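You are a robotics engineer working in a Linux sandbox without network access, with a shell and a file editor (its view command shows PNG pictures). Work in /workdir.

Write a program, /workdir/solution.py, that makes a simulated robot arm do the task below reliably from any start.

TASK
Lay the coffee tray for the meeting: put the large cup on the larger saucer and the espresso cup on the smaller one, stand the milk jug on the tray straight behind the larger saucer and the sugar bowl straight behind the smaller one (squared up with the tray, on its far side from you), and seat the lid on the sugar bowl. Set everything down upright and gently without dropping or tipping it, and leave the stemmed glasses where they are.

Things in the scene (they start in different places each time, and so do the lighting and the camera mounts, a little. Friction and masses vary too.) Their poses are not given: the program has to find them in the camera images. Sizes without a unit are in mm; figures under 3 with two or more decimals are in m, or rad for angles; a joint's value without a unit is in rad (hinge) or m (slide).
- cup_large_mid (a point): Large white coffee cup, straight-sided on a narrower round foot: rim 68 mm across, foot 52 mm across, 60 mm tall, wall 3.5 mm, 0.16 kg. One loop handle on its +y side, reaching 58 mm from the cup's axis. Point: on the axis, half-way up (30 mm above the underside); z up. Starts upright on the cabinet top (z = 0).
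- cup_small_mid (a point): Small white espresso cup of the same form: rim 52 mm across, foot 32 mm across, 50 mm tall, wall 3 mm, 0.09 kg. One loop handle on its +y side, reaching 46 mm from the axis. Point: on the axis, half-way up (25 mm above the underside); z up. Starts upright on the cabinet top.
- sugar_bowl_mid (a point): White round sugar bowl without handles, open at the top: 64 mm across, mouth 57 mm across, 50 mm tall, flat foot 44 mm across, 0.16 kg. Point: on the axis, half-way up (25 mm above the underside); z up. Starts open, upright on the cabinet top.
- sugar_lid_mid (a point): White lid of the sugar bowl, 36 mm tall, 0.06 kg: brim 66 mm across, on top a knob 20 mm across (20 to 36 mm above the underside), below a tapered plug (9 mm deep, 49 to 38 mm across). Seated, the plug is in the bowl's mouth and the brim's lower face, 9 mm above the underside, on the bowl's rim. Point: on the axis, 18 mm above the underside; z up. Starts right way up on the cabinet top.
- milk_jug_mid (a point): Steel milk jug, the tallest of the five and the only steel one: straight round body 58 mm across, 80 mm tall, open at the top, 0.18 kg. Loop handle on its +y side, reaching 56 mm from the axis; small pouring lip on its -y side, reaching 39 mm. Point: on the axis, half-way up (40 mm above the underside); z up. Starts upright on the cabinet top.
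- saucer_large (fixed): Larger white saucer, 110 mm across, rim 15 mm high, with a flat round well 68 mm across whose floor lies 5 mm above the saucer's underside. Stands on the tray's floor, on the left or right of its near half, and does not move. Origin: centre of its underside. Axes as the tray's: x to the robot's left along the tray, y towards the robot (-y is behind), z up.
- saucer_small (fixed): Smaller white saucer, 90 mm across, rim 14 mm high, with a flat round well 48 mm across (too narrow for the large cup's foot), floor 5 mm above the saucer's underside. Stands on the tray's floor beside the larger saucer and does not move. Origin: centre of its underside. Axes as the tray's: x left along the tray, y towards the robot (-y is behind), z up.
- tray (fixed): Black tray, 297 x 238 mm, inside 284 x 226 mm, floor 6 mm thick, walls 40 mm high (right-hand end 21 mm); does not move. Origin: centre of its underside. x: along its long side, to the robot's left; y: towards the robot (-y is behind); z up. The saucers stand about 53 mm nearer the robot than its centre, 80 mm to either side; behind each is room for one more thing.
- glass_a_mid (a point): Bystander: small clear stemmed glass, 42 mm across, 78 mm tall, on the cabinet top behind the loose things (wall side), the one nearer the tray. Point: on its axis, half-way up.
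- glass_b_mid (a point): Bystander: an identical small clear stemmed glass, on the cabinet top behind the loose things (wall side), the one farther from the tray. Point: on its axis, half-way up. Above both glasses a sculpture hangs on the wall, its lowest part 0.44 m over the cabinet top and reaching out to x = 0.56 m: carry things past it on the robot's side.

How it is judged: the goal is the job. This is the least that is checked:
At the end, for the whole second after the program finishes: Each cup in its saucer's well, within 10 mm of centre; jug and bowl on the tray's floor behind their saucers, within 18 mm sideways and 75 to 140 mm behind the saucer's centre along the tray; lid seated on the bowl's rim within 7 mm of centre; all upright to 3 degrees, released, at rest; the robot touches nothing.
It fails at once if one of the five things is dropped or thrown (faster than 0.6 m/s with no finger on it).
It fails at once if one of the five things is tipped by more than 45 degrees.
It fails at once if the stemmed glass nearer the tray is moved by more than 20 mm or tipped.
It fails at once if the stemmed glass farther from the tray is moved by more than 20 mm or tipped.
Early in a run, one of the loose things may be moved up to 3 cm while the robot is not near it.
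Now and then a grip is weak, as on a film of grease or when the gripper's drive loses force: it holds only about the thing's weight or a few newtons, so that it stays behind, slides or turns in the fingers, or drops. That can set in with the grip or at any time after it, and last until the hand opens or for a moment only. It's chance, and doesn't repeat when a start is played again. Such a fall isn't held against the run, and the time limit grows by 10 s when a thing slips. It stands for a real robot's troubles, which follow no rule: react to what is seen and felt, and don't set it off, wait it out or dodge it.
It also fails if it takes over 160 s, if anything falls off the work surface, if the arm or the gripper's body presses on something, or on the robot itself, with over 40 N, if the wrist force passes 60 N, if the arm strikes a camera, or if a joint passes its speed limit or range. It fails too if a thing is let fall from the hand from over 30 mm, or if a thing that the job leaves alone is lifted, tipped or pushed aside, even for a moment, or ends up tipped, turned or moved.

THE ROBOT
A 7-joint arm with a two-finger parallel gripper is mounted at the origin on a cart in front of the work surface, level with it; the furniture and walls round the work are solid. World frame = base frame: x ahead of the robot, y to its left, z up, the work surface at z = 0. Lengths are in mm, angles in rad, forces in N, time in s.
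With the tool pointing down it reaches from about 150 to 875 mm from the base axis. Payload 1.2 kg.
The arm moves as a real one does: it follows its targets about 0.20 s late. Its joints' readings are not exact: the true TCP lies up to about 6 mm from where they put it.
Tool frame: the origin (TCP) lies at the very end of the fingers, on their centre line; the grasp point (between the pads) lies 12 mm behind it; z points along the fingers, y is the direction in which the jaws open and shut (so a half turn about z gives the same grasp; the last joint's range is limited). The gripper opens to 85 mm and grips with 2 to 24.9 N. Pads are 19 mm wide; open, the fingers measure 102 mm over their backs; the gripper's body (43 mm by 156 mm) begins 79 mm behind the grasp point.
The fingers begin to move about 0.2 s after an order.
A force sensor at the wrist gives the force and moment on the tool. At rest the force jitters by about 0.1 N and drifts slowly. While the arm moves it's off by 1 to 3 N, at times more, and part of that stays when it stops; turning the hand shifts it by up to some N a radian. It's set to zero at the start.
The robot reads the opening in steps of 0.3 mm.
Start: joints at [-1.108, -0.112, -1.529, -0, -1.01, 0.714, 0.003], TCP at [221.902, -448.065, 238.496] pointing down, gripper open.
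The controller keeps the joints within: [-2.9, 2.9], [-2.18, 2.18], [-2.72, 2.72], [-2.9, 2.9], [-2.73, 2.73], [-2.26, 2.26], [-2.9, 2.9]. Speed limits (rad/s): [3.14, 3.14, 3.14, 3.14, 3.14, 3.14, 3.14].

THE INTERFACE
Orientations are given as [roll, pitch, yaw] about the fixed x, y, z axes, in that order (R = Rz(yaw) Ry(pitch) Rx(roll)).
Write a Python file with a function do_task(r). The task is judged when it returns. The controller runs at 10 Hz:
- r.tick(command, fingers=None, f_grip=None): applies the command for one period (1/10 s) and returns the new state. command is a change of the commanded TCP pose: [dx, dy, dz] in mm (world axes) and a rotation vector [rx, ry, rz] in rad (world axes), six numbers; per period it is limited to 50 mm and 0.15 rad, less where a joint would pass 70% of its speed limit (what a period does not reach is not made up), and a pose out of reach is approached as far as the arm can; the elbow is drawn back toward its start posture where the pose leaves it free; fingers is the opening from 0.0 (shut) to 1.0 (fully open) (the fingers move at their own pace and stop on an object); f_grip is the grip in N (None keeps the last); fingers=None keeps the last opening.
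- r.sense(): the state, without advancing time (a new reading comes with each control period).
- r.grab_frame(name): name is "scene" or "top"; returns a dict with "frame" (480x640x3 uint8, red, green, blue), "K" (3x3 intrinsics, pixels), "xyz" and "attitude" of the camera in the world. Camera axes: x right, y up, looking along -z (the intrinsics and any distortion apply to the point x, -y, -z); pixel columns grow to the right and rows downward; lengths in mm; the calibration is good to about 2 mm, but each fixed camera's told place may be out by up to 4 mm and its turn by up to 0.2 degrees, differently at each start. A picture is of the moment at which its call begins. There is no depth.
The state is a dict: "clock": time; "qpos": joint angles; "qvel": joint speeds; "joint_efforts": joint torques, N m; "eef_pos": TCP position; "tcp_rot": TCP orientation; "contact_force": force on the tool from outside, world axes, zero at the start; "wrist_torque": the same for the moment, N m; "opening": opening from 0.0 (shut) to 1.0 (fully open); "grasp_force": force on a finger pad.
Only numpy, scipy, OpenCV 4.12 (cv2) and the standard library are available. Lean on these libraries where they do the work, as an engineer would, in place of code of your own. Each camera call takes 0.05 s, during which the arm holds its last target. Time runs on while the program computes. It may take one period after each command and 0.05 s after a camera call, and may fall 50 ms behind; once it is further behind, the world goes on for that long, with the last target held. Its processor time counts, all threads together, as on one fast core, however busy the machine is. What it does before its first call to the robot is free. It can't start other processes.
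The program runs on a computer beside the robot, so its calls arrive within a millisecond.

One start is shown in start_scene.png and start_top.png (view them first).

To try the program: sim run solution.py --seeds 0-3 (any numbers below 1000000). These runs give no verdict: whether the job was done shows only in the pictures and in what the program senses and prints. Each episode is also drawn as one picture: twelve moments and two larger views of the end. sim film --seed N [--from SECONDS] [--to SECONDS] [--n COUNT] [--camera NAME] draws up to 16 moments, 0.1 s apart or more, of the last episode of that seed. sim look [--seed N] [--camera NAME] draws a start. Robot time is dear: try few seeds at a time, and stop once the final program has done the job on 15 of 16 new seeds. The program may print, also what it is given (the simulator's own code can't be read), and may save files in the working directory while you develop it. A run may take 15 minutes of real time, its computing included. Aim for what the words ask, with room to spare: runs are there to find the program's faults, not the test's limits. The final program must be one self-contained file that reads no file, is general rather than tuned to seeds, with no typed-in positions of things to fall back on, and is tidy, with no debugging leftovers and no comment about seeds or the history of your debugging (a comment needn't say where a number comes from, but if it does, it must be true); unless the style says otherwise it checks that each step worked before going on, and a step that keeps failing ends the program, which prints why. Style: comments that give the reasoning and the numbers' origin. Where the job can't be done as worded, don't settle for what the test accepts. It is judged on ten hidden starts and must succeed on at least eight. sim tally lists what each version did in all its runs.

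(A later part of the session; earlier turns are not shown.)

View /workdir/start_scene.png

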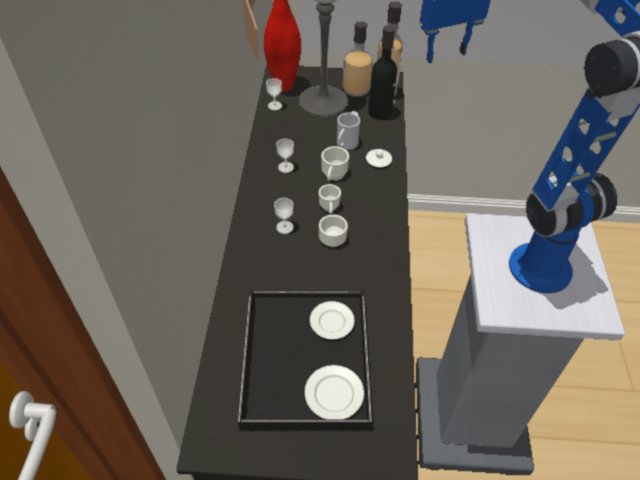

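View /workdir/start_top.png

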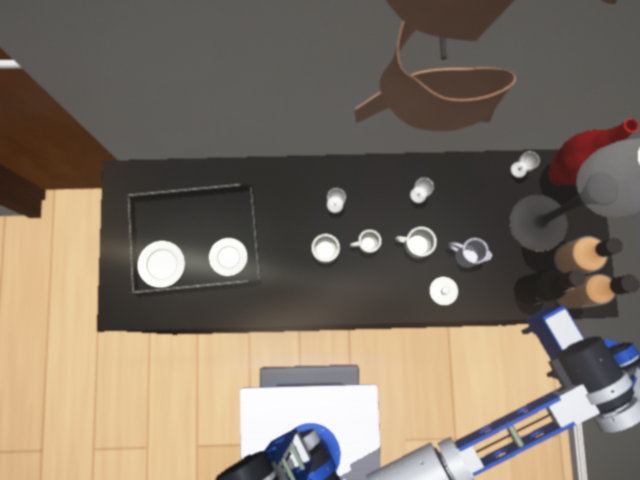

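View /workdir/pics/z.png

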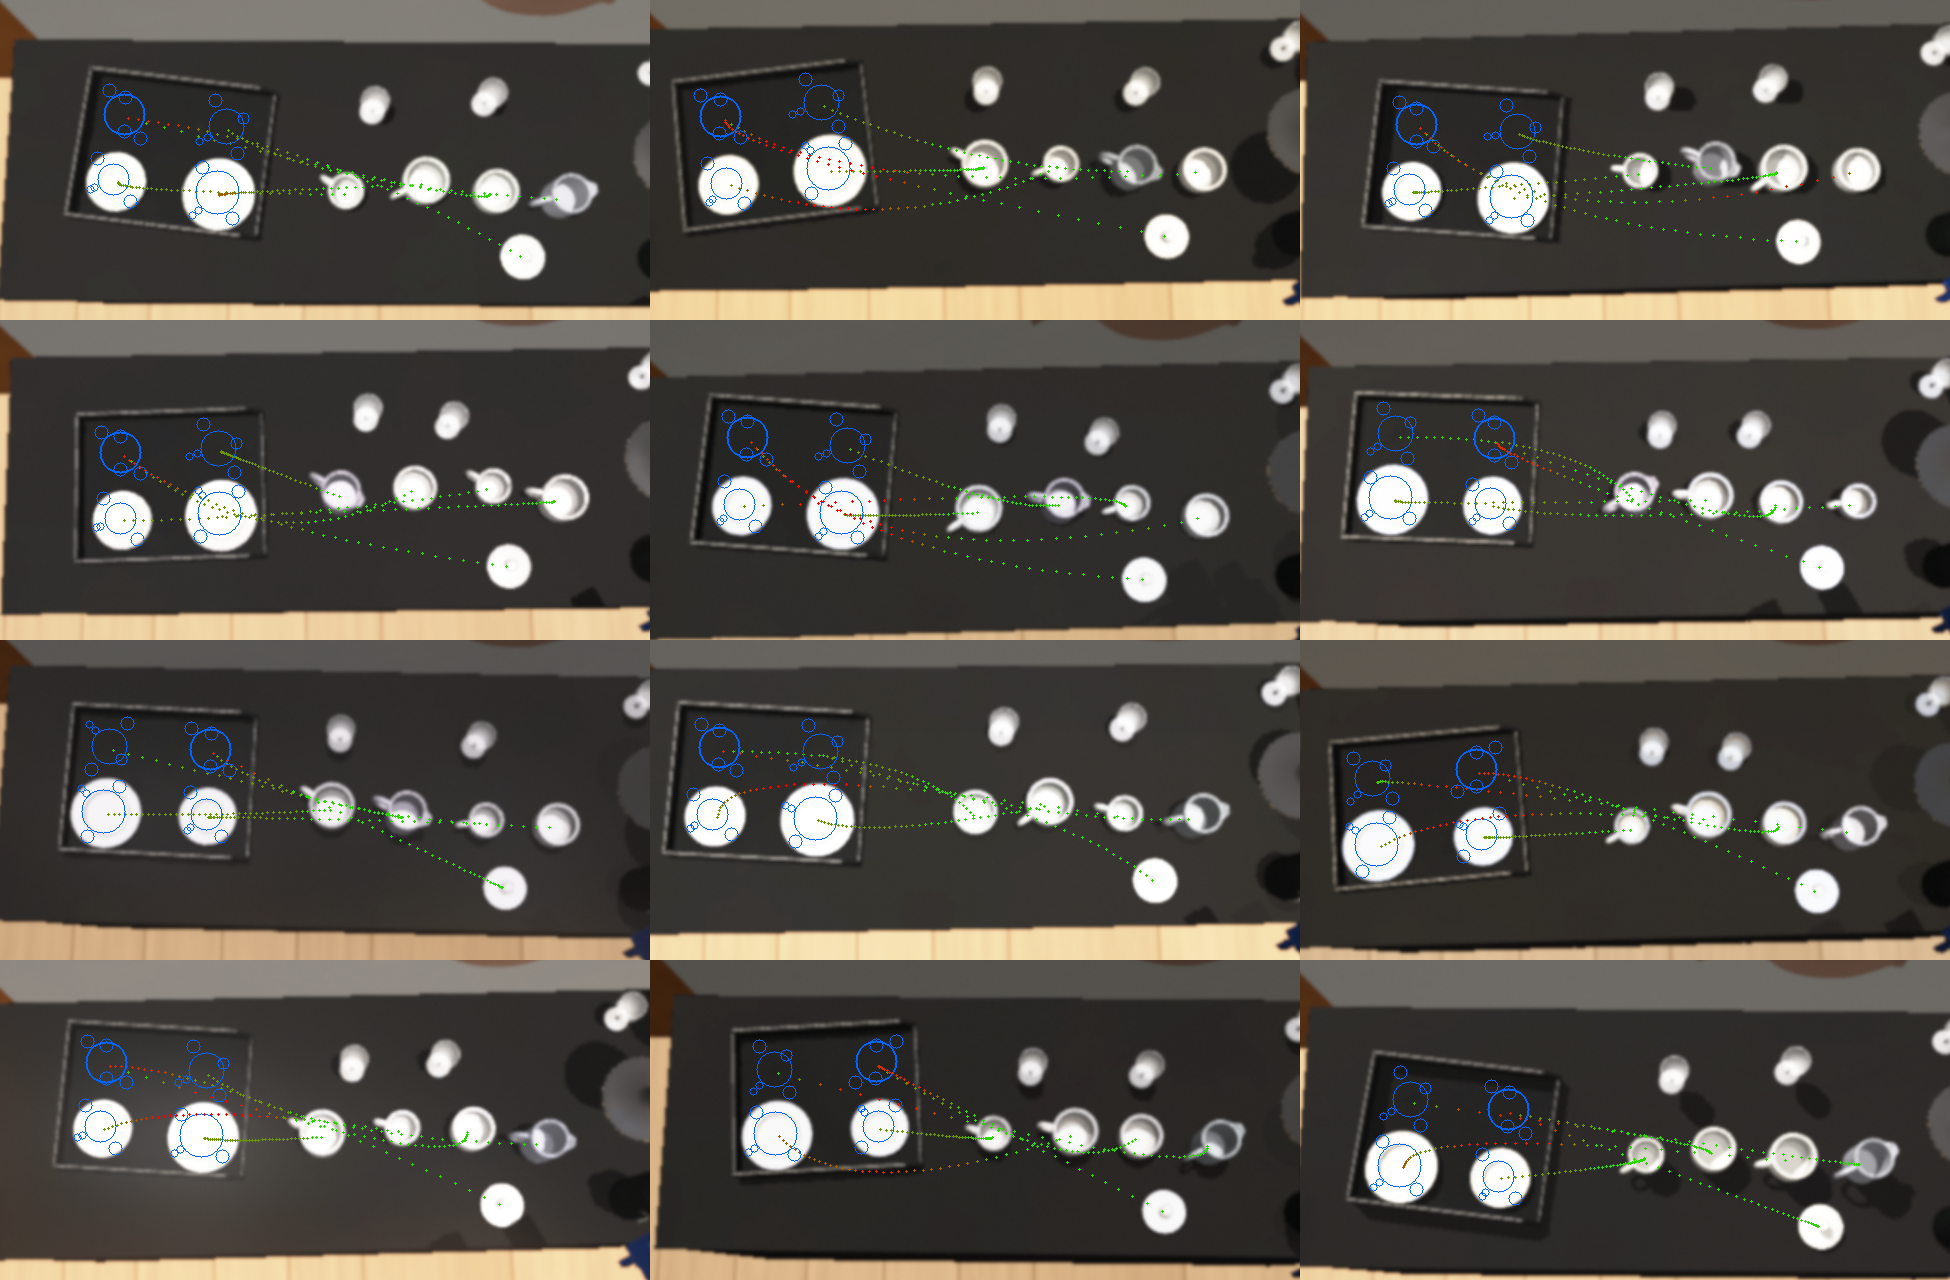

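```bash
cd /workdir; mkdir -p rec; cat > wrap.txt <<'E'

_inner = do_task
def do_task(r):
    import pickle, os
    L=[]
    class W:
        def sense(s): return r.sense()
        def tick(s,c,**k):
            st=r.tick(c,**k); L.append(('t',st,np.array(c),k)); return st
        def grab_frame(s,n):
            st=r.sense(); f=r.grab_frame(n); L.append(('f',st,n,f)); return f
    try: _inner(W())
    finally:
        print('END',r.sense()['clock'])
        i=len(os.listdir('/workdir/rec')); print('rec',i); pickle.dump(L,open('/workdir/rec/r%d.pkl'%i,'wb'))
E
cat solution.py wrap.txt > dev.py; sim run dev.py --seeds 0 > out.txt; cat out.txt
```

```text
seed 0: stopped at 96.88 s: the program stopped with an error, or used up its computing time (96.88 s, 1.33 s of it while the program computed)
  peaks (forces smoothed over 0.04 s; joint_speed as a share of its limit): {'wrist_N': 4.68, 'joint_speed': 0.31}
  printed:
    order: espresso cup, large cup, sugar bowl, lid, milk jug
    DBG touch [ 370.72405547 -189.82636715] [0.        0.        2.3682217]
    DBG hand [ 4.6123e+02 -4.0860e+01  6.4140e+01 -3.0000e-01] [0.  0.  2.4] [ 4.1 -3.1  0. ] 0.94
    DBG look 11.1 large cup [ 477.  -162.7    0. ] [([-6.2, 47.2], 0.17), ([0.7, 0.2], 0.46)]
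    DBG look 11.1 espresso cup [461.3 -40.9   0. ] [([9.8, 12.9], 0.68), ([31.3, -29.4], 0.34)]
    DBG hand [ 4.7104e+02 -2.7970e+01  6.4140e+01 -3.0000e-01] [ 4.1 -3.1  2.4] [0.2 0.1 0. ] 0.95
    DBG look 13.6 large cup [ 477.  -162.7    0. ] [([-2.4, 0.5], 0.2), ([0.1, -0.2], 0.6)]
    DBG look 13.6 espresso cup [471.1 -28.    0. ] [([-0.0, 0.1], 0.68), ([29.0, -20.4], 0.41)]
    DBG grip 51.53037107066887 19.95234941932722 [ 3.82271393 -2.4057875   0.51091837]
    DBG sag 17.6 [471. -28.  12.] [ 0.6 -0.1] -0.1 0.63 51.5 20.0 [ 4.  -2.4 -0.9]
    DBG sag 17.7 [469. -28.  13.] [ 0.7 -0.1] -0.2 0.64 51.5 20.0 [ 3.8 -2.3 -0.9]
    DBG sag 17.9 [470. -22.  14.] [0.7 0. ] 0.0 0.63 51.5 20.0 [ 4.3 -2.4 -0.9]
    DBG sag 18.0 [470.  -9.  17.] [ 0.9 -0. ] -0.1 0.63 51.5 20.0 [ 3.7 -2.7 -1. ]
    DBG sag 18.2 [470.   9.  25.] [0.9 0. ] -0.0 0.63 51.5 20.0 [ 3.5 -2.9 -1.2]
    DBG sag 18.3 [470.  29.  32.] [0.9 0.1] 0.1 0.63 51.5 20.0 [ 3.9 -1.8  0.1]
    DBG sag 18.5 [470.  52.  35.] [1.1 0.1] 0.1 0.65 51.5 20.0 [ 3.5 -2.5 -1.3]
    DBG sag 18.6 [469.  76.  37.] [1.3 0.2] 0.2 0.63 51.5 20.0 [ 3.1 -1.5 -0.9]
    DBG sag 18.8 [469.  99.  37.] [1.5 0.2] 0.3 0.62 51.5 20.0 [ 3.2 -1.8 -0.1]
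    DBG sag 18.9 [469. 120.  37.] [1.5 0.4] 0.6 0.61 51.5 20.0 [ 3.1 -1.  -1.1]
    DBG sag 19.1 [469. 141.  36.] [1.8 0.6] 0.8 0.59 51.5 20.0 [ 2.3 -1.  -1.3]
    DBG sag 19.2 [469. 164.  36.] [1.9 0.6] 0.8 0.59 51.5 20.0 [ 1.7 -0.5 -0.5]
    DBG sag 19.4 [469. 186.  35.] [2.2 0.1] 0.1 0.48 51.5 20.0 [ 2.2 -1.  -1.1]
    DBG sag 19.5 [468. 208.  35.] [2.2 0.3] 0.4 0.54 51.5 20.0 [ 1.7 -0.8 -0.8]
    DBG sag 19.7 [469. 229.  35.] [2.6 0.4] 0.5 0.53 51.5 20.0 [ 1.5 -0.1 -1.2]
    DBG sag 19.8 [470. 246.  35.] [2.6 0.6] 1.0 0.52 51.5 20.0 [ 0.8 -0.6 -1.2]
    DBG sag 20.0 [472. 265.  34.] [2.6 0.9] 1.4 0.5 51.5 20.0 [ 1.1 -0.5 -0.8]
    DBG sag 20.1 [472. 283.  34.] [3.  1.1] 1.7 0.47 51.5 20.0 [ 0.9 -0.5 -0.9]
    DBG sag 20.3 [472. 300.  34.] [3.  1.1] 1.8 0.45 51.5 20.0 [-0.5  0.6 -0.3]
    DBG sag 20.4 [474. 310.  34.] [3.4 1.2] 2.0 0.42 51.5 20.0 [-0.7  0.5 -0.6]
    DBG sag 20.6 [476. 316.  34.] [3.5 1.3] 2.1 0.4 51.5 20.0 [-0.8  0.3 -0.6]
    DBG sag 20.7 [477. 318.  34.] [3.6 1.3] 2.1 0.41 51.5 20.0 [-1.5  0.4 -0.9]
    DBG hand [476.86 318.12  56.6    0.69] [ 4.3 -3.   2.4] [1.7 0.7 0. ] 0.92
    DBG down True -1.4277667474541786 [-1.55897192  0.31777291  0.96090859] 49.90309619475301
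    DBG look 25.2 large cup [ 477.1 -162.8    0. ] [([0.2, 0.9], 0.26), ([-0.1, 0.2], 0.71)]
    DBG look 25.2 espresso cup [478.3 317.1  11. ] [([2.2, 1.8], 0.48), ([-6.3, 26.6], 0.33)]
    DBG look 25.2 sugar bowl [ 462.7 -271.7    0. ] [([-0.3, 0.2], 0.51), ([0.0, -0.0], 0.64)]
    DBG look 25.2 milk jug [ 455.  -377.3    0. ] [([-0.5, 0.4], 0.8), ([-0.0, 0.1], 0.67)]
    DBG look 25.3 lid [ 364.4 -316.4    0. ] [([39.2, -64.5], 0.47), ([-0.0, 0.0], 0.99)]
    DBG look 28.0 espresso cup [478.3 317.1  11. ] [([2.1, 1.8], 0.58), ([-5.0, -23.0], 0.32)]
    espresso cup placed 2.7 mm from its goal
    DBG hand [ 4.7685e+02 -1.6260e+02  7.4100e+01  2.0000e-01] [ 5.9 -2.3  2.4] [-3.2 -0.9  0. ] 0.94
    DBG look 30.5 large cup [ 477.  -162.7    0. ] [([0.2, -0.1], 0.68), ([-43.7, -32.9], 0.2)]
    DBG look 30.5 sugar bowl [ 462.7 -271.8    0. ] [([0.0, -1.8], 0.29), ([-1.2, 1.2], 0.28)]
    DBG grip 68.34554478846609 19.99579174093924 [ 1.38370648 -0.18850512  0.72253298]
    DBG sag 34.5 [ 477. -163.   12.] [1.5 0. ] 0.0 0.63 68.3 20.0 [ 1.4 -0.4 -1.5]
    DBG sag 34.7 [ 476. -160.   14.] [ 1.6 -0. ] -0.1 0.63 68.3 20.0 [ 1.3 -0.7 -1.5]
    DBG sag 34.8 [ 479. -155.   16.] [1.5 0.2] 0.1 0.64 68.3 20.0 [ 1.7 -0.5 -1.1]
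    DBG sag 35.0 [ 478. -141.   16.] [1.6 0.5] 0.5 0.67 68.3 20.0 [ 1.4 -0.9 -2.1]
    DBG sag 35.1 [ 476. -122.   15.] [1.8 0.4] 0.4 0.69 68.3 20.0 [ 2.  -1.6 -1.4]
    DBG sag 35.3 [476. -98.  15.] [2.  0.7] 0.7 0.69 68.3 20.0 [ 1.1  0.3 -0.9]
    DBG sag 35.4 [474. -74.  14.] [2.3 0.8] 0.8 0.69 68.3 20.0 [ 1.2 -0.9 -1.7]
    DBG sag 35.6 [472. -49.  14.] [2.6 0.9] 1.0 0.67 68.3 20.0 [ 2.  -0.8 -1.7]
    DBG sag 35.7 [471. -24.  15.] [2.7 0.9] 1.0 0.69 68.3 20.0 [ 1.   0.1 -2.1]
    DBG sag 35.9 [469.  -0.  20.] [2.8 1. ] 1.1 0.68 68.3 20.0 [ 1.  -0.3 -1.4]
    DBG sag 36.0 [465.  22.  27.] [3.3 1.2] 1.4 0.67 68.3 20.0 [ 0.3  0.  -1. ]
    DBG sag 36.2 [466.  43.  31.] [3.2 1.3] 1.6 0.67 68.3 20.0 [ 0.3  0.1 -1.8]
    DBG sag 36.3 [465.  66.  33.] [3.4 1.3] 1.7 0.65 68.3 20.0 [ 0.6 -0.8 -1.3]
    DBG sag 36.5 [462.  91.  34.] [3.6 1.5] 1.9 0.59 68.3 20.0 [ 1.  -0.4 -1.9]
    DBG sag 36.6 [460. 115.  38.] [3.7 1.5] 2.0 0.52 68.3 20.0 [ 0.2  0.7 -2.1]
    DBG sag 36.8 [462. 133.  47.] [3.7 1.4] 1.9 0.49 68.3 20.0 [-0.2  1.2 -1.3]
    DBG sag 36.9 [461. 146.  52.] [3.6 1.5] 2.0 0.46 68.3 20.0 [-0.   0.9 -1.6]
    DBG sag 37.1 [459. 153.  53.] [4.  1.6] 2.2 0.47 68.3 20.0 [-0.4 -0.  -1.4]
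    DBG hand [458.63 155.86  83.53   0.55] [ 2.7 -3.2  2.4] [2.2 0.6 0. ] 0.95
    DBG down True 0.13116611706666959 [-1.04868137  0.10938762  1.52225172] 68.34554478846609
    DBG look 42.7 large cup [459.2 156.4  11. ] [([1.7, 1.2], 0.53), ([-26.9, -8.6], 0.29)]
    DBG look 42.7 espresso cup [480.4 318.9  11. ] [([-0.0, -0.0], 0.58), ([1.6, 3.5], 0.41)]
    DBG look 42.7 sugar bowl [ 462.7 -271.8    0. ] [([26.6, -21.6], 0.26), ([0.0, -0.1], 0.62)]
    DBG look 42.7 milk jug [ 454.5 -376.9    0. ] [([-1.0, -1.1], 0.3), ([0.3, -0.1], 0.67)]
    DBG look 42.7 lid [ 364.4 -316.4    0. ] [([-0.1, 0.0], 0.95), ([-0.0, 0.0], 0.98)]
    DBG look 44.9 large cup [459.2 156.4  11. ] [([1.7, 1.3], 0.66), ([3.1, 2.6], 0.4)]
    large cup placed 2.1 mm from its goal
    DBG hand [ 462.5  -272.13   64.19   -0.  ] [ 5.  -2.6  2.4] [-2.9 -0.1  0. ] 0.93
    DBG look 47.6 sugar bowl [ 462.7 -271.9    0. ] [([-0.1, 0.2], 0.73), ([2.0, -4.1], 0.29)]
    DBG look 47.6 milk jug [ 454.8 -377.     0. ] [([1.6, 53.3], 0.26), ([30.2, -5.5], 0.25)]
    DBG look 47.6 lid [ 364.4 -316.4    0. ] [([-0.3, 0.5], 0.95), ([-1.4, -1.1], 0.65)]
    DBG grip 64.00614511935713 19.999971381141286 [ 2.45488079 -0.92609376  0.76598687]
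    DBG sag 51.6 [ 462. -271.   12.] [ 1.3 -0.2] -0.2 0.71 64.0 20.0 [ 2.8 -0.9 -1.4]
    DBG sag 51.7 [ 461. -271.   14.] [ 1.5 -0.2] -0.2 0.71 64.0 20.0 [ 2.4 -0.9 -1.7]
    DBG sag 51.9 [ 463. -270.   16.] [ 1.3 -0.1] -0.1 0.71 64.0 20.0 [ 2.1 -1.4 -1.3]
    DBG sag 52.0 [ 460. -262.   16.] [1.4 0.1] 0.1 0.71 64.0 20.0 [ 2.  -1.2 -1.3]
    DBG sag 52.2 [ 460. -246.   15.] [ 1.5 -0. ] -0.0 0.68 64.0 20.0 [ 2.3 -0.6 -1.8]
    DBG sag 52.3 [ 463. -226.   14.] [1.6 0.1] 0.1 0.71 64.0 20.0 [ 1.5 -0.8 -1.4]
    DBG sag 52.5 [ 466. -203.   14.] [1.9 0. ] 0.0 0.71 64.0 20.0 [ 1.8 -0.4 -1.1]
    DBG sag 52.6 [ 470. -180.   14.] [2. 0.] -0.0 0.72 64.0 20.0 [ 1.6 -0.3 -1.3]
    DBG sag 52.8 [ 474. -157.   14.] [2.4 0.2] 0.2 0.71 64.0 20.0 [ 1.8  0.1 -2. ]
    DBG sag 52.9 [ 479. -133.   14.] [2.7 0.2] 0.1 0.71 64.0 20.0 [ 1.  -0.3 -1.1]
    DBG sag 53.1 [ 484. -109.   14.] [2.8 0.3] 0.2 0.71 64.0 20.0 [ 0.8  0.  -1. ]
    DBG sag 53.2 [488. -85.  14.] [2.9 0.4] 0.3 0.71 64.0 20.0 [ 1.  -0.3 -1.8]
    DBG sag 53.4 [492. -61.  14.] [3.3 0.4] 0.3 0.69 64.0 20.0 [ 0.4  0.4 -1.5]
    DBG sag 53.5 [496. -36.  13.] [3.4 0.5] 0.4 0.69 64.0 20.0 [ 0.8 -0.6 -2. ]
    DBG sag 53.7 [502. -12.  14.] [3.7 0.5] 0.4 0.69 64.0 20.0 [ 0.9  0.9 -1.6]
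    DBG sag 53.8 [508.  11.  20.] [3.8 0.5] 0.3 0.68 64.0 20.0 [ 0.1 -0.3 -1.8]
    DBG sag 54.0 [515.  33.  29.] [3.9 0.5] 0.3 0.68 64.0 20.0 [-0.  -0.2 -1.6]
    DBG sag 54.1 [520.  53.  33.] [4.  0.5] 0.2 0.68 64.0 20.0 [-0.1 -0.8 -1.3]
    DBG sag 54.3 [527.  76.  34.] [4.1 0.4] 0.1 0.68 64.0 20.0 [ 0.6 -0.3 -1.2]
    DBG sag 54.4 [532. 101.  35.] [4.3 0.6] 0.2 0.67 64.0 20.0 [-0.1  0.3 -1.5]
    DBG sag 54.6 [539. 126.  35.] [4.5 0.6] 0.0 0.68 64.0 20.0 [-0.  -0.1 -1.2]
    DBG sag 54.7 [544. 151.  35.] [4.6 0.6] -0.0 0.66 64.0 20.0 [-0.9  0.4 -1.2]
    DBG sag 54.9 [550. 176.  31.] [4.8 0.7] -0.0 0.62 64.0 20.0 [-0.1 -0.6 -1.5]
    DBG sag 55.0 [555. 199.  25.] [5.2 0.6] -0.3 0.59 64.0 20.0 [-0.9  0.3 -1.6]
    DBG sag 55.2 [563. 220.  22.] [5.2 0.6] -0.5 0.58 64.0 20.0 [-0.3  0.3 -1.5]
    DBG sag 55.3 [569. 243.  20.] [5.5 0.5] -0.9 0.56 64.0 20.0 [-0.5 -0.8 -1.1]
    DBG sag 55.5 [574. 267.  20.] [5.6 0.6] -1.0 0.54 64.0 20.0 [-0.7  0.3 -0.8]Traceback (most recent call last):
      File "/workdir/dev.py", line 825, in do_task
        i=len(os.listdir('/workdir/rec')); print('rec',i); pickle.dump(L,open('/workdir/rec/r%d.pkl'%i,'wb'))
                                                           ~~~~~~~~~~~^^^^^^^^^^^^^^^^^^^^^^^^^^^^^^^^^^^^^^^
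    OSError: [Errno 27] File too large
    
    DBG sag 55.6 [577. 288.  20.] [5.7 0.6] -1.3 0.52 64.0 20.0 [-1.2  1.  -1.5]
    DBG sag 55.8 [579. 298.  20.] [5.8 0.5] -1.5 0.51 64.0 20.0 [-1.3  1.  -1.6]
    DBG hand [582.07 303.91  42.68   0.6 ] [ 2.  -2.7  2.4] [ 4.1 -0.6  0. ] 0.93
    DBG down True -0.619702422143412 [-1.30156686  0.23956861  0.68637158] 64.00614511935713
    DBG look 60.3 large cup [460.9 157.7  11. ] [([0.1, 0.3], 0.53), ([-2.0, -25.8], 0.32)]
    DBG look 60.3 espresso cup [480.4 318.9  11. ] [([0.0, -0.0], 0.58), ([-1.2, 3.6], 0.46)]
    DBG look 60.3 sugar bowl [582.6 304.6   6. ] [([1.5, 2.3], 0.63), ([11.8, 33.8], 0.18)]
    DBG look 60.3 milk jug [ 454.8 -377.     0. ] [([-0.1, 0.4], 0.73), ([0.0, -0.1], 0.66)]
    DBG look 60.3 lid [ 364.1 -315.9    0. ] [([-0.3, 0.4], 0.65), ([0.3, -0.5], 0.99)]
    sugar bowl placed 2.8 mm from its goal
    DBG hand [ 364.42 -316.38   50.16    0.  ] [ 6.1 -3.3  2.4] [-3.4  1.6  0. ] 0.98
    DBG look 64.5 milk jug [ 454.7 -376.6    0. ] [([-0.2, -0.8], 0.77), ([-0.3, -0.1], 0.56)]
    DBG look 64.5 lid [ 364.4 -316.4    0. ] [([-0.0, 0.5], 0.9), ([0.4, 2.0], 0.54)]
    DBG grip 18.71366107303238 19.999979233462426 [ 2.74351816 -0.95361189  0.10681255]
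    DBG sag 68.0 [ 364. -316.   12.] [ 0.2 -0.2] -0.1 0.83 18.7 20.0 [ 2.6 -1.3 -0.3]
    DBG sag 68.1 [ 365. -314.   14.] [ 0.1 -0.3] -0.2 0.82 18.7 20.0 [ 2.4 -1.5 -0.7]
    DBG sag 68.3 [ 369. -308.   16.] [ 0.  -0.2] -0.1 0.85 18.7 20.0 [ 2.  -1.7 -0.6]
    DBG sag 68.4 [ 376. -297.   16.] [ 0.3 -0.1] -0.1 0.82 18.7 20.0 [ 2.8 -1.4 -0.7]
    DBG sag 68.6 [ 382. -278.   15.] [ 0.4 -0.2] -0.1 0.82 18.7 20.0 [ 3.1 -1.  -1. ]
    DBG sag 68.7 [ 392. -256.   15.] [ 0.6 -0.1] -0.1 0.84 18.7 20.0 [ 3.2 -0.  -0.7]
    DBG sag 68.9 [ 402. -234.   15.] [ 0.9 -0.2] -0.1 0.85 18.7 20.0 [ 2.3 -0.5 -0.6]
    DBG sag 69.0 [ 413. -211.   15.] [1.1 0.1] 0.2 0.9 18.7 20.0 [ 2.5 -0.7 -0.6]
    DBG sag 69.2 [ 423. -188.   15.] [1.4 0.1] 0.2 0.91 18.7 20.0 [ 2.6 -1.1 -0.2]
    DBG sag 69.3 [ 433. -164.   15.] [1.6 0.1] 0.2 0.93 18.7 20.0 [ 2.1 -1.2 -0.4]
    DBG sag 69.5 [ 441. -141.   14.] [1.6 0.2] 0.3 0.94 18.7 20.0 [ 2.5 -0.6 -0.6]
    DBG sag 69.6 [ 450. -117.   13.] [2. 0.] 0.0 0.95 18.7 20.0 [ 2.8 -1.3 -0.3]
    DBG sag 69.8 [460. -93.  13.] [2.3 0.1] 0.1 0.93 18.7 20.0 [ 3.1 -0.7 -0.3]
    DBG sag 69.9 [469. -71.  13.] [2.5 0.2] 0.1 0.92 18.7 20.0 [ 2.9 -0.3 -0.1]
    DBG sag 70.1 [479. -48.  13.] [2.5 0.4] 0.3 0.93 18.7 20.0 [ 3.1 -0.8 -0.7]
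    DBG sag 70.2 [488. -25.  13.] [2.8 0.4] 0.3 0.96 18.7 20.0 [ 3.  -1.8  0.3]
    DBG sag 70.4 [497.  -2.  16.] [3.  0.3] 0.2 0.94 18.7 20.0 [ 2.4 -0.9 -0.8]
    DBG sag 70.5 [506.  20.  24.] [3.1 0.2] 0.0 0.96 18.7 20.0 [ 3.  -1.2 -0.6]
    DBG sag 70.7 [517.  38.  32.] [3.3 0.3] 0.1 0.93 18.7 20.0 [ 2.5 -1.  -0.8]
    DBG sag 70.8 [525.  61.  34.] [3.4 0.2] -0.2 0.91 18.7 20.0 [ 2.6 -0.8 -0.8]
    DBG sag 71.0 [534.  86.  35.] [3.7 0.3] -0.1 0.91 18.7 20.0 [ 2.4 -0.6 -0.6]
    DBG sag 71.1 [542. 110.  35.] [3.7 0.4] -0.1 0.92 18.7 20.0 [ 2.2 -1.  -0.8]
    DBG sag 71.3 [549. 134.  35.] [3.9 0.6] 0.0 0.91 18.7 20.0 [ 2.8 -0.7 -0.6]
    DBG sag 71.4 [556. 158.  35.] [4.1 0.6] 0.1 0.91 18.7 20.0 [ 3.3 -0.7 -0.9]
    DBG sag 71.6 [562. 181.  41.] [4.1 0.6] -0.2 0.92 18.7 20.0 [ 2.5 -1.6 -0.6]
    DBG sag 71.7 [568. 203.  53.] [4.3 0.5] -0.4 0.9 18.7 20.0 [ 2.7 -1.   0.1]
    DBG sag 71.9 [573. 224.  65.] [4.2 0.6] -0.4 0.88 18.7 20.0 [ 2.8 -1.6 -0.2]
    DBG sag 72.0 [580. 245.  69.] [4.5 0.6] -0.6 0.89 18.7 20.0 [ 3.3 -1.3  0.2]
    DBG sag 72.2 [582. 266.  69.] [4.5 0.4] -1.1 0.85 18.7 20.0 [ 2.8 -1.3 -0.6]
    DBG sag 72.3 [583. 287.  70.] [4.8 0.4] -1.2 0.87 18.7 20.0 [ 3.1 -1.3 -0.3]
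    DBG sag 72.5 [583. 301.  70.] [4.9 0.2] -1.6 0.86 18.7 20.0 [ 2.8 -1.1 -0.5]
    DBG hand [583.62 306.61  92.69   0.  ] [ 2.7 -1.7  2.4] [ 3.5 -1.7  0. ] 0.91
    DBG down True -1.0340714576069416 [ 2.29748306 -1.30614526  2.22222572] 18.71366107303238
    DBG look 77.4 large cup [460.9 157.7  11. ] [([0.2, 0.4], 0.52), ([2.0, 1.3], 0.55)]
    DBG look 77.4 espresso cup [480.4 318.9  11. ] [([-0.0, 0.0], 0.59), ([-0.1, 4.2], 0.48)]
    DBG look 77.4 milk jug [ 454.5 -377.4    0. ] [([0.2, 0.8], 0.73), ([0.4, 0.4], 0.66)]
    DBG look 77.4 lid [584.1 307.   47. ] [([2.3, 1.4], 0.85), ([-6.9, -7.4], 0.65)]
    lid placed 2.7 mm from its goal
    DBG hand [ 4.5473e+02 -3.7631e+02  9.4050e+01  1.0000e-01] [ 6.1 -3.4  2.4] [-5.2  0.1  0. ] 0.93
    DBG look 81.4 milk jug [ 454.7 -376.6    0. ] [([-0.0, -0.8], 0.66), ([0.3, -1.3], 0.46)]
    DBG grip 57.768258095012996 20.00121274281342 [ 1.99439595 -0.52734314  0.86350456]
    DBG sag 85.7 [ 454. -377.   12.] [1.3 0.8] 0.7 0.61 57.8 20.0 [ 2.1 -0.7 -1.2]
    DBG sag 85.9 [ 454. -375.   14.] [1.3 0. ] 0.0 0.63 57.8 20.0 [ 2.1 -0.8 -1.9]
    DBG sag 86.0 [ 458. -371.   17.] [1.2 1.1] 0.9 0.62 57.8 20.0 [ 2.7 -1.5 -1.1]
    DBG sag 86.2 [ 456. -355.   15.] [1.6 0.2] 0.1 0.64 57.8 20.0 [ 1.8 -0.1 -1.8]
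    DBG sag 86.3 [ 459. -337.   15.] [1.7 0.4] 0.4 0.63 57.8 20.0 [ 3.  -0.1 -1.4]
    DBG sag 86.5 [ 459. -312.   14.] [2.  0.5] 0.5 0.64 57.8 20.0 [ 2.3  0.1 -1.3]
    DBG sag 86.6 [ 461. -288.   14.] [2.1 0.5] 0.5 0.64 57.8 20.0 [ 2.  -0.6 -1.3]
    DBG sag 86.8 [ 463. -264.   14.] [2.2 0.3] 0.3 0.65 57.8 20.0 [ 1.5 -0.3 -1.7]
    DBG sag 86.9 [ 465. -239.   14.] [2.6 0.4] 0.3 0.66 57.8 20.0 [ 2.1 -0.9 -1. ]
    DBG sag 87.1 [ 468. -215.   14.] [2.7 0.7] 0.6 0.66 57.8 20.0 [ 1.9 -0.3 -0.7]
    DBG sag 87.2 [ 471. -190.   14.] [3.  0.9] 0.8 0.66 57.8 20.0 [ 1.9 -0.1 -1.1]
    DBG sag 87.4 [ 474. -165.   14.] [3.2 0.9] 0.9 0.65 57.8 20.0 [ 1.1 -0.2 -1.7]
    DBG sag 87.5 [ 477. -141.   14.] [3.6 1.1] 1.1 0.66 57.8 20.0 [ 0.6 -0.4 -1.1]
    DBG sag 87.7 [ 481. -116.   14.] [3.7 1.2] 1.2 0.65 57.8 20.0 [ 1.7 -0.2 -1.3]
    DBG sag 87.8 [485. -91.  14.] [3.8 1.3] 1.3 0.64 57.8 20.0 [ 1.7 -0.8 -1.1]
    DBG sag 88.0 [489. -67.  14.] [4.  1.1] 1.1 0.64 57.8 20.0 [ 0.8 -0.5 -1.3]
    DBG sag 88.1 [492. -42.  13.] [4.2 1.2] 1.2 0.64 57.8 20.0 [ 1.4 -0.8 -2.8]
    DBG sag 88.3 [497. -17.  16.] [4.5 1.4] 1.4 0.64 57.8 20.0 [ 1.9  0.7 -2.2]
    DBG sag 88.4 [504.   3.  26.] [4.5 1.4] 1.4 0.63 57.8 20.0 [ 1.2  0.  -1.2]
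    DBG sag 88.6 [511.  23.  32.] [4.5 1.4] 1.3 0.63 57.8 20.0 [ 1.1  0.3 -1.8]
    DBG sag 88.7 [518.  45.  34.] [4.7 1.2] 1.1 0.62 57.8 20.0 [ 0.5 -0.2 -0.9]
    DBG sag 88.9 [528.  70.  35.] [4.8 1.4] 1.2 0.63 57.8 20.0 [ 0.7 -0.5 -1.5]
    DBG sag 89.0 [536.  95.  35.] [5.1 1.3] 1.0 0.63 57.8 20.0 [ 0.5  1.  -1.1]
    DBG sag 89.2 [547. 114.  35.] [5.2 1.4] 1.0 0.64 57.8 20.0 [ 0.3  0.3 -1.5]
    DBG sag 89.3 [554. 129.  34.] [5.2 1.4] 1.0 0.65 57.8 20.0 [ 0.8  0.2 -1.2]
    DBG sag 89.5 [560. 138.  31.] [5.3 1.6] 1.2 0.62 57.8 20.0 [ 0.4  0.6 -1.1]
    DBG hand [5.630e+02 1.436e+02 7.267e+01 4.000e-01] [ 1.  -3.2  2.4] [ 3.8 -0.2  0. ] 0.94
    DBG down True 0.12364430743721044 [-0.13787274  0.12729998  1.59128328] 57.768258095012996
    DBG look 94.5 large cup [462.8 159.   11. ] [([-2.0, -1.3], 0.66), ([-7.1, 10.4], 0.41)]
    DBG look 94.5 espresso cup [480.4 318.9  11. ] [([0.0, 0.0], 0.58), ([2.0, 2.7], 0.48)]
    DBG look 94.5 milk jug [563.4 144.    6. ] [([1.9, 2.2], 0.67), ([15.5, -5.3], 0.22)]
    DBG look 94.5 lid [586.4 308.3  47. ] [([-0.3, -0.4], 0.92), ([-1.2, 0.4], 0.65)]
    milk jug placed 2.9 mm from its goal
    DBG look 96.9 large cup [460.9 157.7  11. ] [([0.0, 0.0], 0.66), ([-0.4, -0.4], 0.42)]
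    DBG look 96.9 espresso cup [480.4 318.9  11. ] [([-0.0, -0.0], 0.58), ([2.1, 2.7], 0.47)]
    DBG look 96.9 milk jug [565.3 146.1   6. ] [([-0.1, 0.2], 0.85), ([-0.3, 0.2], 0.69)]
    DBG look 96.9 lid [586.1 308.   47. ] [([-0.0, -0.0], 0.92), ([-0.9, 0.8], 0.9)]
    the tray is laid
    END 96.8833
    rec 0
seed 0 drawn, picture: /workdir/pics/film_14_0.png
1 run
```

View /workdir/pics/film_14_0.png

```bash
cd /workdir; ls -l rec; sim tally
```

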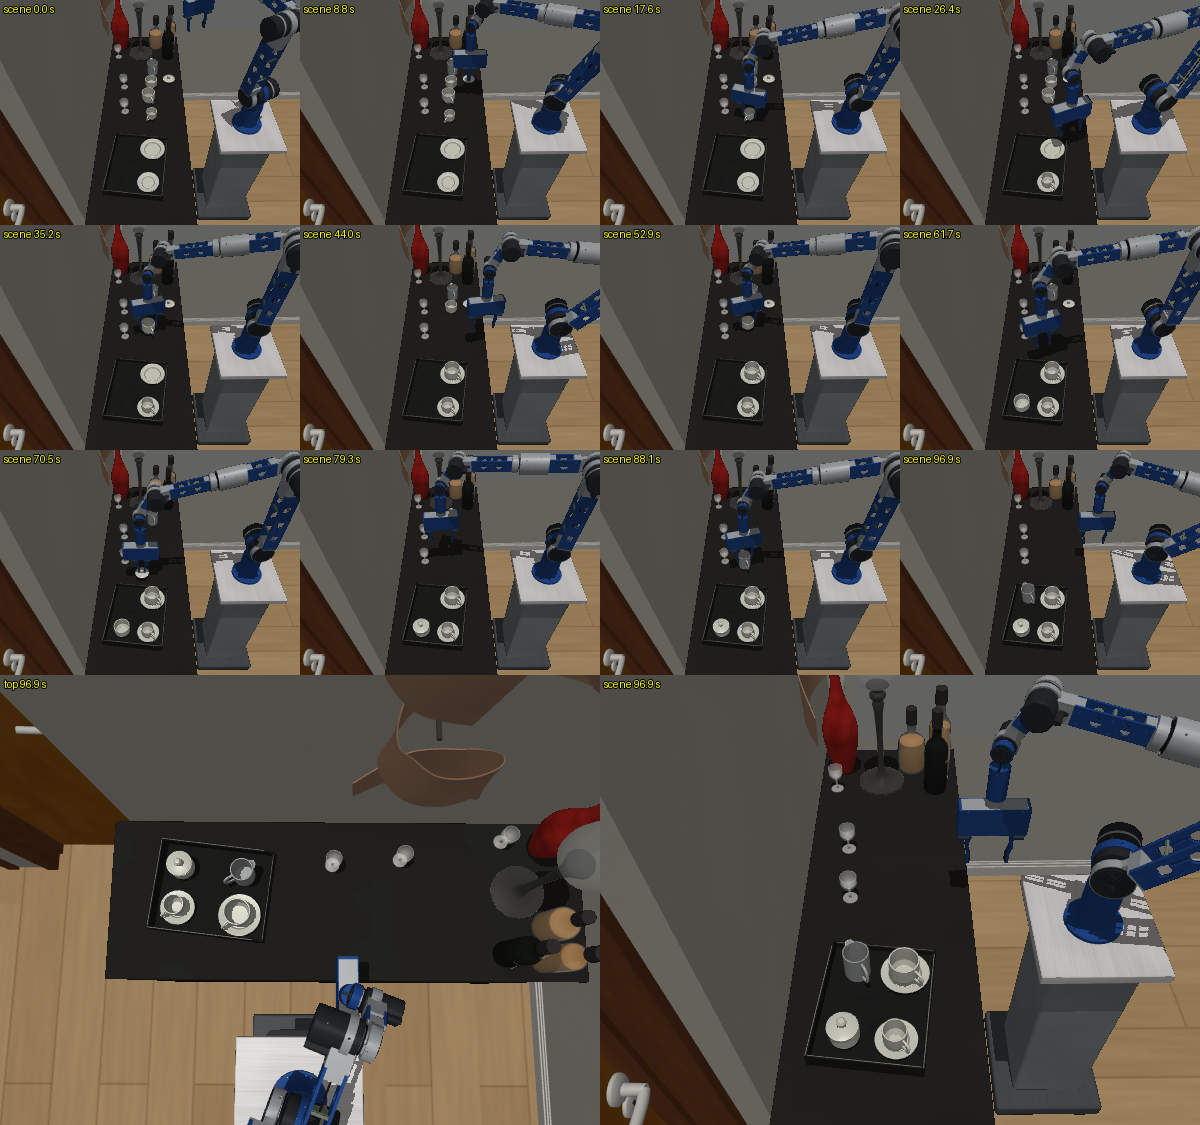

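```text
total 65536
-rw-r--r-- 1 agent agent 67108864 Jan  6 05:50 r0.pkl
version 1, grab.py: 12 runs, on seeds 0-11; peak wrist force 0 N, highest fall 0 mm, largest shift of a thing to be left alone 0 mm
version 2, ex1.py: 1 runs, on seeds 0; peak wrist force 9 N, highest fall 0 mm, largest shift of a thing to be left alone 0 mm
version 3, dev.py: 1 runs, on seeds 0; peak wrist force 5 N, highest fall 0 mm, largest shift of a thing to be left alone 0 mm
The program as it stands hasn't run.
```

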